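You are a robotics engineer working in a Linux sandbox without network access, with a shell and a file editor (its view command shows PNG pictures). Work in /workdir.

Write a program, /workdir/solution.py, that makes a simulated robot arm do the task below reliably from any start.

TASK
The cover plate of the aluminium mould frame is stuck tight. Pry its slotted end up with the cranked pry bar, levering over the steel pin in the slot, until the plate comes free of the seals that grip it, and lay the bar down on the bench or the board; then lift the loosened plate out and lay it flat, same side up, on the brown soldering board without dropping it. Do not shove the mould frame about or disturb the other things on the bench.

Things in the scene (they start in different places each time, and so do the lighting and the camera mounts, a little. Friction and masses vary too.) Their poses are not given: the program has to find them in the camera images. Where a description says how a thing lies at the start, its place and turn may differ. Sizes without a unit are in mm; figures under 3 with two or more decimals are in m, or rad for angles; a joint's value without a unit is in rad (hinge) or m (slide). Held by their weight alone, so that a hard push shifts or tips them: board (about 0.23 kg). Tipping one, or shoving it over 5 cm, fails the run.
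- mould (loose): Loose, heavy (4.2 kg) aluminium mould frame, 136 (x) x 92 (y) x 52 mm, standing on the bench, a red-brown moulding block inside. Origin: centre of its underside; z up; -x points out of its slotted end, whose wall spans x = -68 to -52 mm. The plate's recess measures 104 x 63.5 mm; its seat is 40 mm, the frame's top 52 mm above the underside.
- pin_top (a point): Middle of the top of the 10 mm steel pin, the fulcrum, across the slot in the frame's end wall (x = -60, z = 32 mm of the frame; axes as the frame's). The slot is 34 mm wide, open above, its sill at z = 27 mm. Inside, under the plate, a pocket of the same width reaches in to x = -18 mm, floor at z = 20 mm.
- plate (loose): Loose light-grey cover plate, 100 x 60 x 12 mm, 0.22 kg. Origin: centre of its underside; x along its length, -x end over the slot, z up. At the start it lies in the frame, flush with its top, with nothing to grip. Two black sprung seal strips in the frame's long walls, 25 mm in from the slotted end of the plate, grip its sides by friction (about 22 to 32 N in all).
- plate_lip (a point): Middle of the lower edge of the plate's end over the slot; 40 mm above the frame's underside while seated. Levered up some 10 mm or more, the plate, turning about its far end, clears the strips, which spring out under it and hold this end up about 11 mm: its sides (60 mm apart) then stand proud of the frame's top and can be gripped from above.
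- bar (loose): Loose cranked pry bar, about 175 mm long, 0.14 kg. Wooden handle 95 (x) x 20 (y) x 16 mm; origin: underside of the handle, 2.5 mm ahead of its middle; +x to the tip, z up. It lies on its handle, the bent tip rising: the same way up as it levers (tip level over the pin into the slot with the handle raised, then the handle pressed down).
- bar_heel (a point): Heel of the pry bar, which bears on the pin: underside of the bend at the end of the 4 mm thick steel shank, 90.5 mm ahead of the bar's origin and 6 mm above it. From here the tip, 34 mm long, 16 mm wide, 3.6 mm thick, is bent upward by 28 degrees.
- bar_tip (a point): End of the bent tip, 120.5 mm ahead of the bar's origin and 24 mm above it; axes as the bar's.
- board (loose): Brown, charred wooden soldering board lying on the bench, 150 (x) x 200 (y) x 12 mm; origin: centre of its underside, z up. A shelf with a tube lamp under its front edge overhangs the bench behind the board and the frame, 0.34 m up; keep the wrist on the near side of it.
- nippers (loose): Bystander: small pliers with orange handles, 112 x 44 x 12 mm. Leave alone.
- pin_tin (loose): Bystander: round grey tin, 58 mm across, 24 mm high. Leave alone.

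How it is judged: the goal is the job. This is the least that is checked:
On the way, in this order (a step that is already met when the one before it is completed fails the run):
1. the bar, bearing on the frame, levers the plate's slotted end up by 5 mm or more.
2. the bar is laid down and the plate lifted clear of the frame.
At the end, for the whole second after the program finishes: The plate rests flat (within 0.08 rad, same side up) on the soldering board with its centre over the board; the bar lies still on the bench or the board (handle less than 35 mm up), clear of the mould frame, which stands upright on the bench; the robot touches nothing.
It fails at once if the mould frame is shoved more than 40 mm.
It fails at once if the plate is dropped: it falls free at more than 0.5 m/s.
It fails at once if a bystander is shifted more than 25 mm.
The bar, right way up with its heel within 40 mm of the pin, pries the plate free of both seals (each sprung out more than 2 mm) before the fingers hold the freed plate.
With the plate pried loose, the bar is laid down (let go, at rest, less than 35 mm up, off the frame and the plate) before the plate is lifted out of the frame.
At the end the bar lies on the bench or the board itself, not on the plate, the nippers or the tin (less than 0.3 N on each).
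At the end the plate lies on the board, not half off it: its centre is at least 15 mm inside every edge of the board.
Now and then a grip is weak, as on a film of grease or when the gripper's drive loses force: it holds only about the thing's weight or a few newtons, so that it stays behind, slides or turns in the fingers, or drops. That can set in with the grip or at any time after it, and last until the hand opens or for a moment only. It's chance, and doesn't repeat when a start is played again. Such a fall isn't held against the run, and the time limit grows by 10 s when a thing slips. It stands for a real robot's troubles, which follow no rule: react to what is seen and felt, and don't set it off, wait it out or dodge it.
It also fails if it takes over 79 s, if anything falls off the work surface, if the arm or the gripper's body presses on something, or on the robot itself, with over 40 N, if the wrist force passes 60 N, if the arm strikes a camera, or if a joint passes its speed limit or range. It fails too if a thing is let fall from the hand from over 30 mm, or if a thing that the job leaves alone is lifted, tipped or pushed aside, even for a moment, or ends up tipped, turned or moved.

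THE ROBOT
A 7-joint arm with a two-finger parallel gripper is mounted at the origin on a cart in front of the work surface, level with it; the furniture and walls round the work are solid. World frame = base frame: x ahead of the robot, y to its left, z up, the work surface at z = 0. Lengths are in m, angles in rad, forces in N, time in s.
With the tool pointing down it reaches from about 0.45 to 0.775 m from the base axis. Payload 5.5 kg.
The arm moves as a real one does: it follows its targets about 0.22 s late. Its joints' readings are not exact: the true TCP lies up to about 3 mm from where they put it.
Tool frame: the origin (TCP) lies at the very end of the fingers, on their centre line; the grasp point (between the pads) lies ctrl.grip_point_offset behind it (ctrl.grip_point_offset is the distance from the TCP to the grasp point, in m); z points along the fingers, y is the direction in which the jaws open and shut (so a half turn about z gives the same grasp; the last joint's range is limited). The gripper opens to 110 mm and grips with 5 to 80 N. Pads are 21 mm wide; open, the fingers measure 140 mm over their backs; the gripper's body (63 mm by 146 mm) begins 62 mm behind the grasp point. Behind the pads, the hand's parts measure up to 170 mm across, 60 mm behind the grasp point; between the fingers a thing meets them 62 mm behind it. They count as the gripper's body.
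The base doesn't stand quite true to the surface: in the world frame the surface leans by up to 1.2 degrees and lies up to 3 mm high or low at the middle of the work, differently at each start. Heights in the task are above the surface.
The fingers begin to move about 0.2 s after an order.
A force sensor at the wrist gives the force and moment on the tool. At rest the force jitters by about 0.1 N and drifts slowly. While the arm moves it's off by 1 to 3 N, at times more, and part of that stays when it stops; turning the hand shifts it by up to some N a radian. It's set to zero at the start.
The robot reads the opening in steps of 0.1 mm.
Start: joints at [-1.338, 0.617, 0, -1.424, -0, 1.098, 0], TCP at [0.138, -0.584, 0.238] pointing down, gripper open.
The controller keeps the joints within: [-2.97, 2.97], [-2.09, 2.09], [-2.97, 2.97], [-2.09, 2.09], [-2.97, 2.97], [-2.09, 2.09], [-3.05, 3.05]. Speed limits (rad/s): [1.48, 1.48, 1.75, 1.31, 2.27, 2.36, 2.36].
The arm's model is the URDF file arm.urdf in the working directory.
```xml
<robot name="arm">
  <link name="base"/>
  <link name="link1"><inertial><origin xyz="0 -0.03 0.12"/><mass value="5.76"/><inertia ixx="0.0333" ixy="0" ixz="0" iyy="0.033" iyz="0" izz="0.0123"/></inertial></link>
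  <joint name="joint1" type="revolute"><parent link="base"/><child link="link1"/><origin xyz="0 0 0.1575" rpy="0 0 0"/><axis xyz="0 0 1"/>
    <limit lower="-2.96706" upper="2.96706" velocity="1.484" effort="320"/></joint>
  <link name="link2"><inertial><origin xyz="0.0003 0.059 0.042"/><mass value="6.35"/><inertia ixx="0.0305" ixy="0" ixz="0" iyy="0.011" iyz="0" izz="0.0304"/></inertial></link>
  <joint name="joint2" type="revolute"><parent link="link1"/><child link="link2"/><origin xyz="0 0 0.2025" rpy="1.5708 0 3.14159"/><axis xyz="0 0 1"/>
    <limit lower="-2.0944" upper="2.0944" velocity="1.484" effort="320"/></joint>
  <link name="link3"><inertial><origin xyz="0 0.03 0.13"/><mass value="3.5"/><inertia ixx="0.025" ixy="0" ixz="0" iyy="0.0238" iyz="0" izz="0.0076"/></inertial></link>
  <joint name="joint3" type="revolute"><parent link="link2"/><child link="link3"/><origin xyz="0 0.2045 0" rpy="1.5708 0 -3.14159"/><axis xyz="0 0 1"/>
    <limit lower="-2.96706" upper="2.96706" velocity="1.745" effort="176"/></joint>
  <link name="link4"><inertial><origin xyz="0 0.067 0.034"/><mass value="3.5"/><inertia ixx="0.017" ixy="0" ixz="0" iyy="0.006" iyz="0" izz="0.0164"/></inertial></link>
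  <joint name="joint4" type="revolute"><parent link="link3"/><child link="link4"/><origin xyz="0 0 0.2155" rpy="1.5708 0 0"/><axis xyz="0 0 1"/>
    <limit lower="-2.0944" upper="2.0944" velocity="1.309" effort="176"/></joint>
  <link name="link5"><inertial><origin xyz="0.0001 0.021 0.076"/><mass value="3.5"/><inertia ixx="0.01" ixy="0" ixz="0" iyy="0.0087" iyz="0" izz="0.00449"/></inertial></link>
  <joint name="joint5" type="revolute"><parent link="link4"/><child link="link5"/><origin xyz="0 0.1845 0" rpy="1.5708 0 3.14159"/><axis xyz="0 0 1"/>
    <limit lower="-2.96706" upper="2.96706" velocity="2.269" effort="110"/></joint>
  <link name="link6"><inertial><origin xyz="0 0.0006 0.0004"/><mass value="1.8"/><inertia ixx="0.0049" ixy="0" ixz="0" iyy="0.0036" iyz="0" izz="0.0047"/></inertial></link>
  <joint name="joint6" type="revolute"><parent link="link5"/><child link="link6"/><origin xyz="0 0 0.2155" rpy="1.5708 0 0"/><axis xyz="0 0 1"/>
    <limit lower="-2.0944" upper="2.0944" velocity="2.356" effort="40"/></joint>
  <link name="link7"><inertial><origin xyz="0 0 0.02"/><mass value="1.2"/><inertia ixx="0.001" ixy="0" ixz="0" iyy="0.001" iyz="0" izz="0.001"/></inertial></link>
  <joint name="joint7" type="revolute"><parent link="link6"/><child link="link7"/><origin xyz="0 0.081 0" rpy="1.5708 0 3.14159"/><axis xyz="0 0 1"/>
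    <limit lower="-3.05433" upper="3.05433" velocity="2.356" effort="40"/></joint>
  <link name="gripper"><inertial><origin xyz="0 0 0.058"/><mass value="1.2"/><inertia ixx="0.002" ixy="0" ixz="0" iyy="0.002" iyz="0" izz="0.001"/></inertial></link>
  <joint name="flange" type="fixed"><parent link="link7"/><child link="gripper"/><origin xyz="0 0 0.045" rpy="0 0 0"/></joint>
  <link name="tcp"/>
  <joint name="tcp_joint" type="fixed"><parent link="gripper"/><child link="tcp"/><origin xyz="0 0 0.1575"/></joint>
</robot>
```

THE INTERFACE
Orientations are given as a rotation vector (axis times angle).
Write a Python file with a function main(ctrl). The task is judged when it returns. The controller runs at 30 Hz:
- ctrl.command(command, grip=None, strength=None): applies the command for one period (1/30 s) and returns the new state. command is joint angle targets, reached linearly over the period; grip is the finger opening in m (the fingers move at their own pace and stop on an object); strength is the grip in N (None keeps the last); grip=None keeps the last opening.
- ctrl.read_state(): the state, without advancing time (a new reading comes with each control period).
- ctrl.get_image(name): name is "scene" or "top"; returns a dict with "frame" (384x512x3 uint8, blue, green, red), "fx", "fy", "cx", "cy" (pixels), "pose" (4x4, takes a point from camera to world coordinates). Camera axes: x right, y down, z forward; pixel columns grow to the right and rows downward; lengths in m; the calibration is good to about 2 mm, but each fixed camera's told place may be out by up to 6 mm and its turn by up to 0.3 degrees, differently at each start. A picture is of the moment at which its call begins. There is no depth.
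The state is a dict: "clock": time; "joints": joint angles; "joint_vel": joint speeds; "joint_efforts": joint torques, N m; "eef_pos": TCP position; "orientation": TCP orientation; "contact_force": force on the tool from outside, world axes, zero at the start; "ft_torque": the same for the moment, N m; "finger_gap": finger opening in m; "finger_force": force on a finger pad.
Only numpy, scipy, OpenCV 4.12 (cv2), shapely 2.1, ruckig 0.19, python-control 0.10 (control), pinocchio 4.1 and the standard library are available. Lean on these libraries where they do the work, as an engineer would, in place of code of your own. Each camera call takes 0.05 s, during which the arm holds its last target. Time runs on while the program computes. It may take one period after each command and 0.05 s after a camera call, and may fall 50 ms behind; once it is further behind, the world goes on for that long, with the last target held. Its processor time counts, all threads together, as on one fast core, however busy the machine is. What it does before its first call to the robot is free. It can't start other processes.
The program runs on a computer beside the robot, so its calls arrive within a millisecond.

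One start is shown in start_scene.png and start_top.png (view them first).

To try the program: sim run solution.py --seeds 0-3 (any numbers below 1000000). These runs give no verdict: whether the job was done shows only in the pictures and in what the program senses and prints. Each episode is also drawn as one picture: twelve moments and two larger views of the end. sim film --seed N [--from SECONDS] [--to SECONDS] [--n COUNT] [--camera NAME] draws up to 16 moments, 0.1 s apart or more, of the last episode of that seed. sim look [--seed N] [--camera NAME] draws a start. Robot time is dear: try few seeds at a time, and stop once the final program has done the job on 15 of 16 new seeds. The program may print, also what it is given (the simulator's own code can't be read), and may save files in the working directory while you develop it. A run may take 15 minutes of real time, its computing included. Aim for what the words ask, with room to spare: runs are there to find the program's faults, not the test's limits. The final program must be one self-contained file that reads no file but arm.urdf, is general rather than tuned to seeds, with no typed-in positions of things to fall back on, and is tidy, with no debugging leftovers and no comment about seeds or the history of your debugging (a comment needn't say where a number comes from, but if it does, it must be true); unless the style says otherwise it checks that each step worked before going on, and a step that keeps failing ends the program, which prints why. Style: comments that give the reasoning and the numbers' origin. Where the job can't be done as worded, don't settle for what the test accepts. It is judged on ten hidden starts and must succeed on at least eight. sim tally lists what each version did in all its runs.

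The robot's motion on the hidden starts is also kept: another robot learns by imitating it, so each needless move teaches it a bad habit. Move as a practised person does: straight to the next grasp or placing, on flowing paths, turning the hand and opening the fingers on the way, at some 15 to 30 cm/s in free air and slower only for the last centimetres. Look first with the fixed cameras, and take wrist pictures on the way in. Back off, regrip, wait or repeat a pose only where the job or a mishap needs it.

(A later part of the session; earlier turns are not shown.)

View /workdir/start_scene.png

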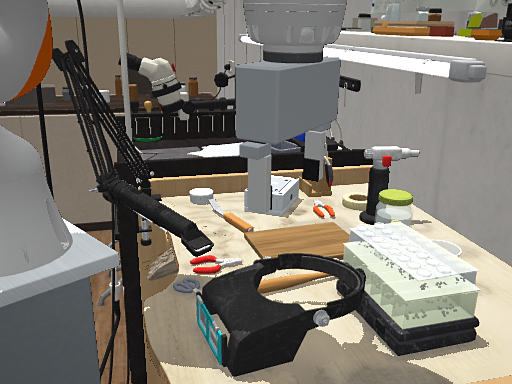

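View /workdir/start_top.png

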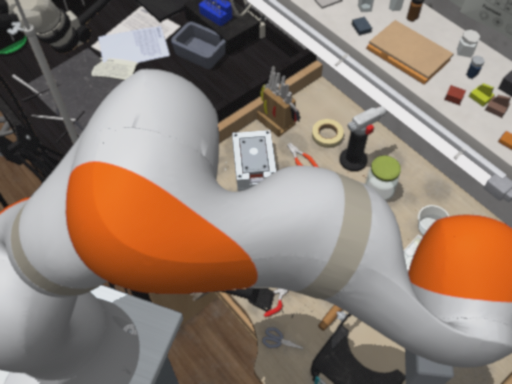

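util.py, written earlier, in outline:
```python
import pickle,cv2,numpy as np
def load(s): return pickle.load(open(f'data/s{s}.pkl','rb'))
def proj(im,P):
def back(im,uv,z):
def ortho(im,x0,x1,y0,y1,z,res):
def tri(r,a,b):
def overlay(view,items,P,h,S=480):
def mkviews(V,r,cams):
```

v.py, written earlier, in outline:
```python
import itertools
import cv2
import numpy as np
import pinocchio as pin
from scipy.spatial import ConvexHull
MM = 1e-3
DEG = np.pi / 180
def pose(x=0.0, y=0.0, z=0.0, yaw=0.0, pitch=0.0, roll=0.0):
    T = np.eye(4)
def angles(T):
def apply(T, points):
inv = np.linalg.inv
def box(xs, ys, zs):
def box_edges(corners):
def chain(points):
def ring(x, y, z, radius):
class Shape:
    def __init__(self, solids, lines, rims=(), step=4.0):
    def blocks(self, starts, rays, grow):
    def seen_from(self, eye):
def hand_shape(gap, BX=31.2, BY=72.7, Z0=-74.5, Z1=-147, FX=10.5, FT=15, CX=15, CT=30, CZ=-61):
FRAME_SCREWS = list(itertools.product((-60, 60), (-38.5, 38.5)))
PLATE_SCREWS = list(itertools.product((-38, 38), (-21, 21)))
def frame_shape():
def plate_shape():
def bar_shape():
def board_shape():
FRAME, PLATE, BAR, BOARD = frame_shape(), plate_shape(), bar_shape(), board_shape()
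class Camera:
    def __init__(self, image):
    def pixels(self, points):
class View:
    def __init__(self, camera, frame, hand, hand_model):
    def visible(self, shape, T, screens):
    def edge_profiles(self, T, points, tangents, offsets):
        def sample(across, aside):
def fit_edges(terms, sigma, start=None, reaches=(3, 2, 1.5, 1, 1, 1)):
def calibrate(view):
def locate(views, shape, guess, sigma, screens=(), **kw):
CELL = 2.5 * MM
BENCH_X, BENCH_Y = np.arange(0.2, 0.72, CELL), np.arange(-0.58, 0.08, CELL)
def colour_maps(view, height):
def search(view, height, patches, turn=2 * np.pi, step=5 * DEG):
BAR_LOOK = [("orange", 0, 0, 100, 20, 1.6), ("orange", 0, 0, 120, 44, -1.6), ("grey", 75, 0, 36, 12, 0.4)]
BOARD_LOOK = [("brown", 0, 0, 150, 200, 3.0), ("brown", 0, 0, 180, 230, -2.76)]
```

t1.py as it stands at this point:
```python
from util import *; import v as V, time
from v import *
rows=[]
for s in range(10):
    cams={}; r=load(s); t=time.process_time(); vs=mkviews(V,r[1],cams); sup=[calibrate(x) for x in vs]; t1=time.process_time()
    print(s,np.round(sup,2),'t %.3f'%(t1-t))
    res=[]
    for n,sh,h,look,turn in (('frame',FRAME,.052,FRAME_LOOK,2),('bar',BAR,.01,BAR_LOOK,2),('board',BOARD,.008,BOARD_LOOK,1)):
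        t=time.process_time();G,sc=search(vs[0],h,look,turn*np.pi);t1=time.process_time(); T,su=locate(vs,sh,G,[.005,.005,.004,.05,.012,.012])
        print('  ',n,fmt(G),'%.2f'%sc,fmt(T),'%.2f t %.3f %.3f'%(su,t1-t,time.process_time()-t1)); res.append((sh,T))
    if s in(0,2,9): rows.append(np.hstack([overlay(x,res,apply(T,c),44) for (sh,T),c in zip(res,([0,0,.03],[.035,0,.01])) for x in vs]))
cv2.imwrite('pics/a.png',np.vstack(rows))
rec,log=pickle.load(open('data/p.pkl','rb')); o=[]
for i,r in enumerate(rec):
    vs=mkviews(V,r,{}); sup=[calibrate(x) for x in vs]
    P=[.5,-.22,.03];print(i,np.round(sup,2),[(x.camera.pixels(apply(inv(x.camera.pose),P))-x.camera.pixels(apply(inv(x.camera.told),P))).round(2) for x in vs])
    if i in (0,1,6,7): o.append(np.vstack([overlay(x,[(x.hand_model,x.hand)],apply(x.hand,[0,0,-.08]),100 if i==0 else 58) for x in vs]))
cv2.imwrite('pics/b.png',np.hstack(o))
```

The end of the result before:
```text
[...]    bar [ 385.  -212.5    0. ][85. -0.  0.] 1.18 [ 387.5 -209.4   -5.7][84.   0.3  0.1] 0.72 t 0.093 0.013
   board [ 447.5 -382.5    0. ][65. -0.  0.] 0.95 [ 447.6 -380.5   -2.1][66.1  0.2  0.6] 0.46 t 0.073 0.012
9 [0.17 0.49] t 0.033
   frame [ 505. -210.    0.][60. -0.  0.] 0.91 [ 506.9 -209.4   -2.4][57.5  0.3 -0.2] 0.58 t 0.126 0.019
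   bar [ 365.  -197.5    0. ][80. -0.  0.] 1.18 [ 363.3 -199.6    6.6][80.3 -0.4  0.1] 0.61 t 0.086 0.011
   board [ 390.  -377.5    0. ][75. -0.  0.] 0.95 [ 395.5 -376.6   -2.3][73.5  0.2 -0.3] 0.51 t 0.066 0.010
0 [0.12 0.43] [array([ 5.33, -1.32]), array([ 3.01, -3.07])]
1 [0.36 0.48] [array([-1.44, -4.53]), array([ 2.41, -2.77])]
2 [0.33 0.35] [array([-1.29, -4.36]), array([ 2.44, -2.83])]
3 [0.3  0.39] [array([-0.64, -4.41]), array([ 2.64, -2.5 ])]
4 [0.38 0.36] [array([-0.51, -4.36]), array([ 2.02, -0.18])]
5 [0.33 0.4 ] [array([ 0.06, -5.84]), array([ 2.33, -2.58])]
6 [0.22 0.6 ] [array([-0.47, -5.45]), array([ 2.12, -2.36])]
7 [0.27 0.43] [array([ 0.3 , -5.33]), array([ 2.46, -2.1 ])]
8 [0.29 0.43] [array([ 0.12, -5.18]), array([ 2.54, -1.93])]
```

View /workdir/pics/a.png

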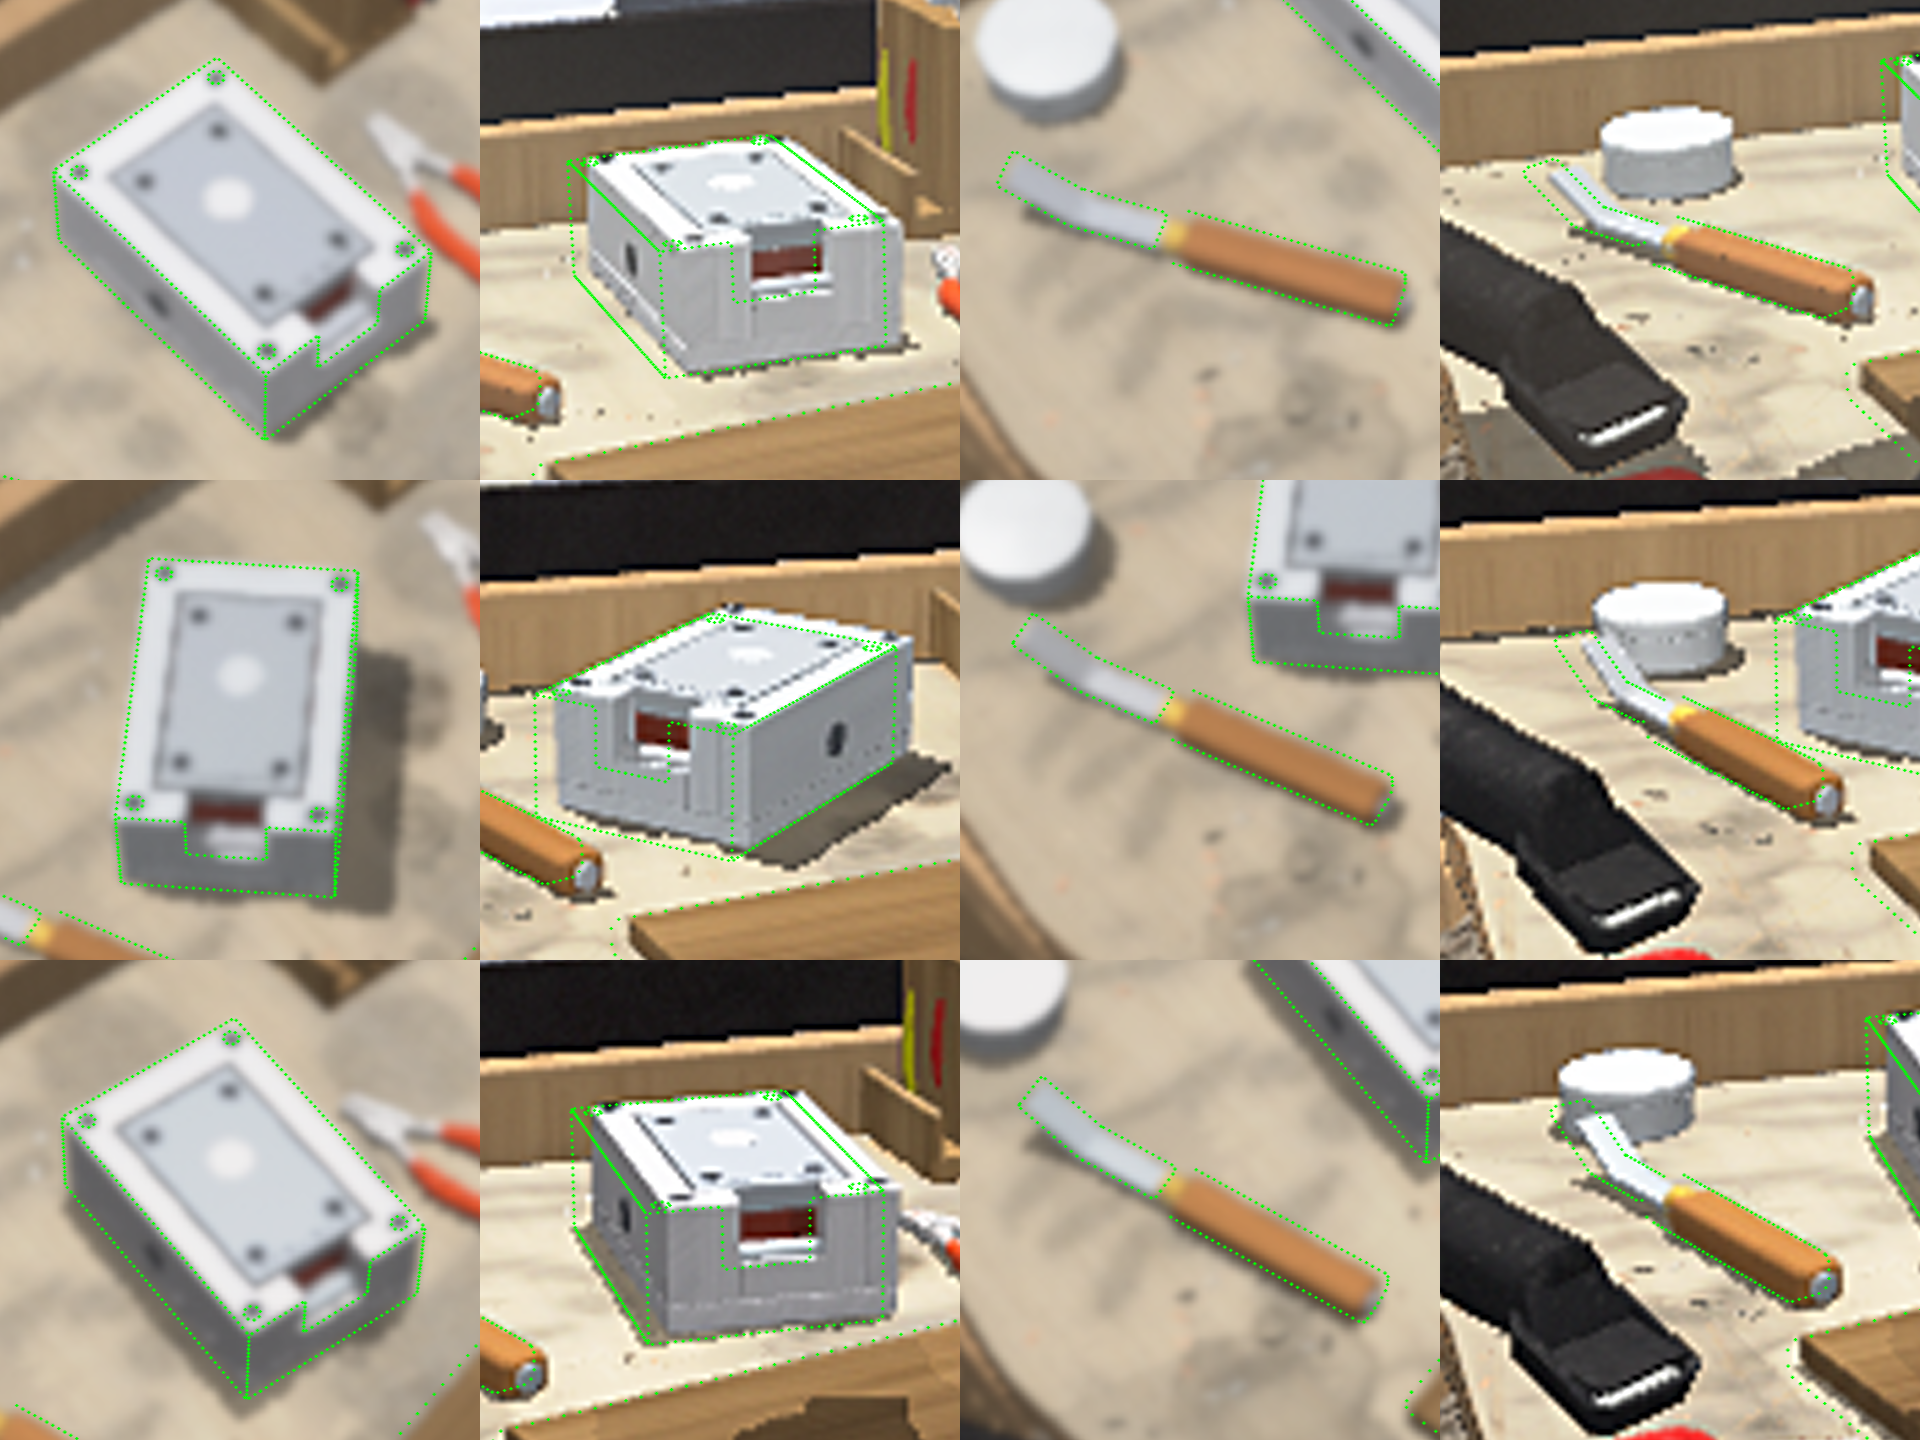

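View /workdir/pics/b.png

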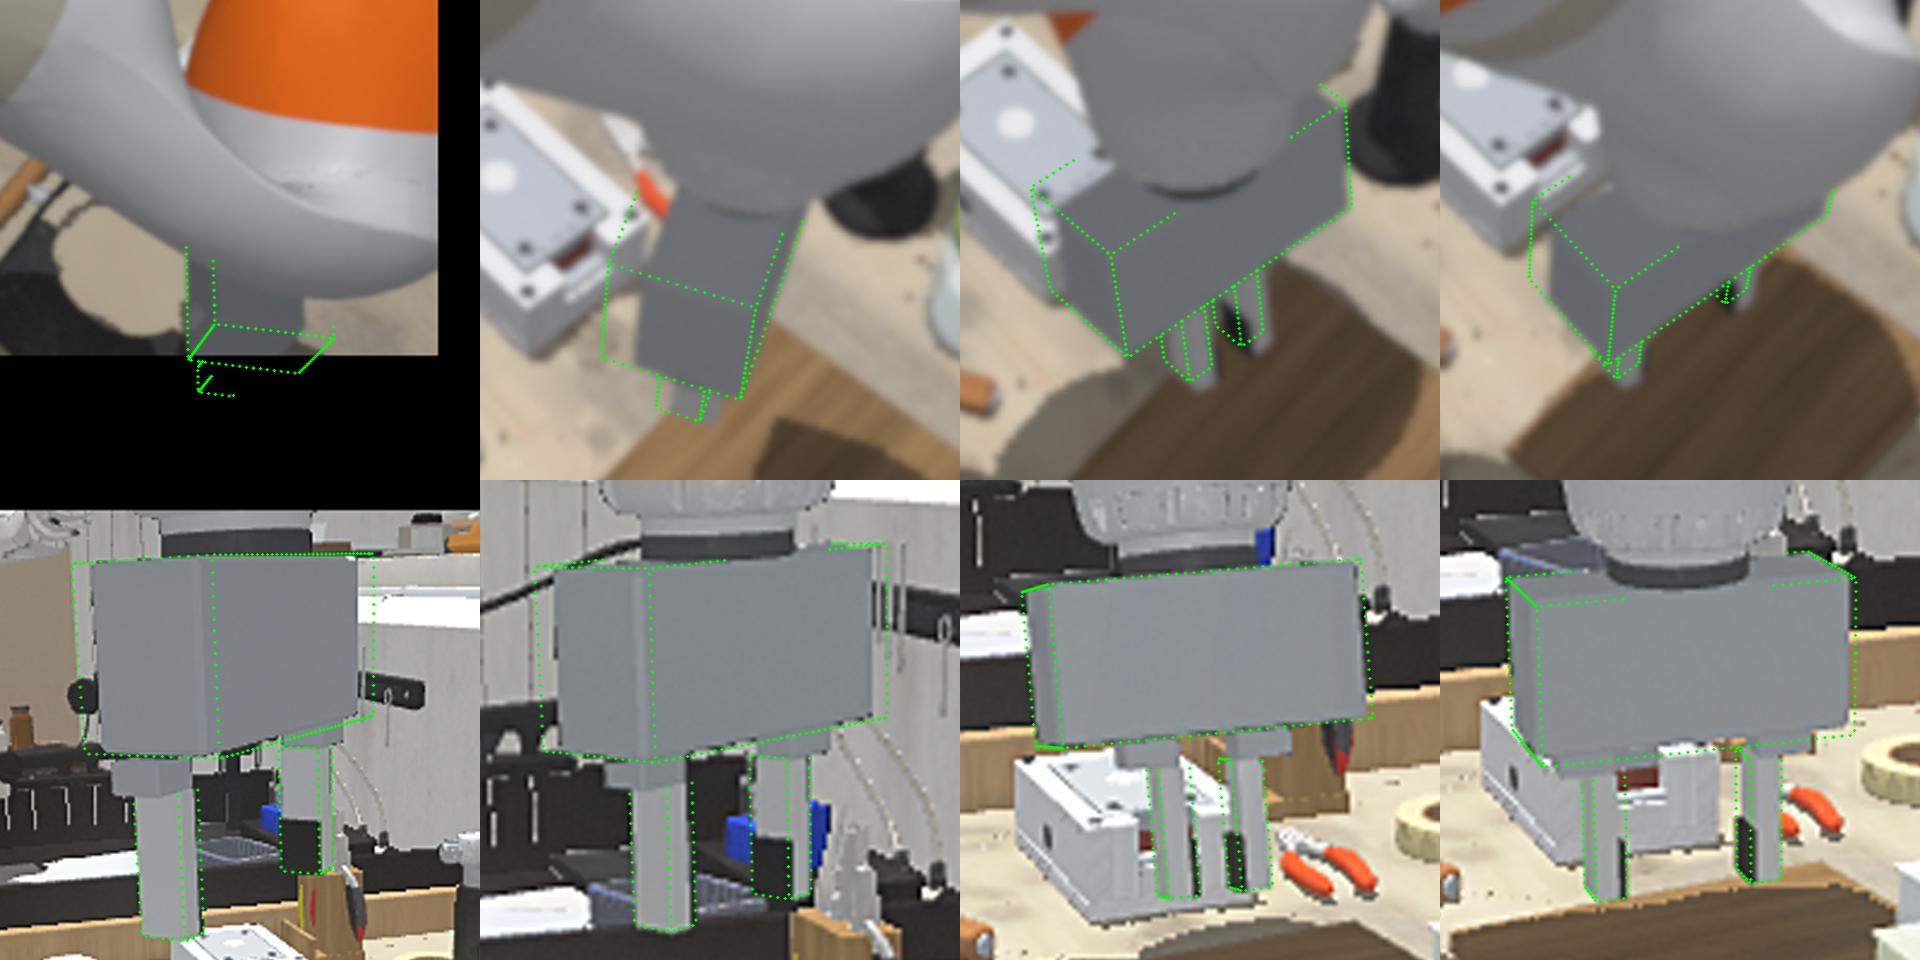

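```bash
cd /workdir; cat > t2.py <<'E'
from util import *; import v as V, functools
from v import *
rec,log=pickle.load(open('data/p.pkl','rb'))
hs=V.hand_shape
D=dict(BX=25,BY=72.7,Z0=-74.5,Z1=-147,FX=10.5,FT=15)
for it in range(3):
    V.hand_shape=functools.partial(hs,**D)
    allv=[];cams={}
    for r in rec[1:]:
        for x in mkviews(V,r,cams): calibrate(x); x.gap=r['state']['finger_gap']; allv.append(x)
    for s in range(10):
        r=load(s)[1]
        for x in mkviews(V,r,{}): calibrate(x); x.gap=r['state']['finger_gap']; allv.append(x)
    for k in D:
        ds=np.arange(-2.5,2.6,.5); sc=[]
        for d in ds:
            t=[];cache={}
            for x in allv:
                g=round(x.gap,4)
                if g not in cache: cache[g]=hs(g,**{**D,k:D[k]+d})
                e=x.visible(cache[g],x.hand,[]); t.append(np.sqrt(x.edge_profiles(inv(x.camera.pose)@x.hand,*e,np.array([-.3,0,.3]))[2]).mean())
            sc.append((np.mean(t[::2]),np.mean(t[1::2])))
        sc=np.array(sc); print(k,D[k]+ds[sc.argmax(0)],end='; '); D[k]+=ds[sc.sum(1).argmax()]
    print(D)
V.hand_shape=functools.partial(hs,**D);o=[]
for i,r in enumerate(rec):
    vs=mkviews(V,r,{}); sup=[calibrate(x) for x in vs]
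    P=[.5,-.22,.03];print(i,np.round(sup,2),[(x.camera.pixels(apply(inv(x.camera.pose),P))-x.camera.pixels(apply(inv(x.camera.told),P))).round(2) for x in vs])
    if i in (0,1,6,7): o.append(np.vstack([overlay(x,[(x.hand_model,x.hand)],apply(x.hand,[0,0,-.08]),100 if i==0 else 58) for x in vs]))
cv2.imwrite('pics/b.png',np.hstack(o))
E
OMP_NUM_THREADS=1 python3 t2.py
```

View /workdir/pics/b.png

```text
BX [24. 24.]; BY [72.2 72.7]; Z0 [-73. -75.]; Z1 [-144.5 -147. ]; FX [11.  10.5]; FT [15. 15.]; {'BX': np.float64(24.0), 'BY': np.float64(72.2), 'Z0': np.float64(-74.5), 'Z1': np.float64(-147.0), 'FX': np.float64(10.5), 'FT': np.float64(15.0)}
BX [24. 24.]; BY [71.7 72.2]; Z0 [-74.5 -75. ]; Z1 [-144.5 -147. ]; FX [10.  10.5]; FT [15.  14.5]; {'BX': np.float64(24.0), 'BY': np.float64(72.2), 'Z0': np.float64(-75.0), 'Z1': np.float64(-146.5), 'FX': np.float64(10.5), 'FT': np.float64(14.5)}
BX [24. 24.]; BY [71.7 71.7]; Z0 [-75. -75.]; Z1 [-144.  -146.5]; FX [11.  10.5]; FT [14.5 14.5]; {'BX': np.float64(24.0), 'BY': np.float64(71.7), 'Z0': np.float64(-75.0), 'Z1': np.float64(-146.5), 'FX': np.float64(10.5), 'FT': np.float64(14.5)}
0 [0.27 0.65] [array([ 1.84, -2.44]), array([ 2.03, -2.42])]
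1 [0.64 0.58] [array([ 1.97, -3.1 ]), array([ 2.4 , -2.58])]
2 [0.64 0.56] [array([ 2.04, -2.99]), array([ 2.45, -2.57])]
3 [0.63 0.6 ] [array([ 2.07, -2.84]), array([ 2.59, -2.64])]
4 [0.64 0.56] [array([ 2.1 , -2.86]), array([ 2.51, -2.72])]
5 [0.57 0.57] [array([ 2.04, -2.94]), array([ 2.06, -2.38])]
6 [0.48 0.72] [array([ 1.97, -2.83]), array([ 1.94, -2.18])]
7 [0.57 0.55] [array([ 2.25, -2.69]), array([ 2.1 , -2.35])]
8 [0.57 0.59] [array([ 2.26, -2.55]), array([ 2.07, -2.3 ])]
```

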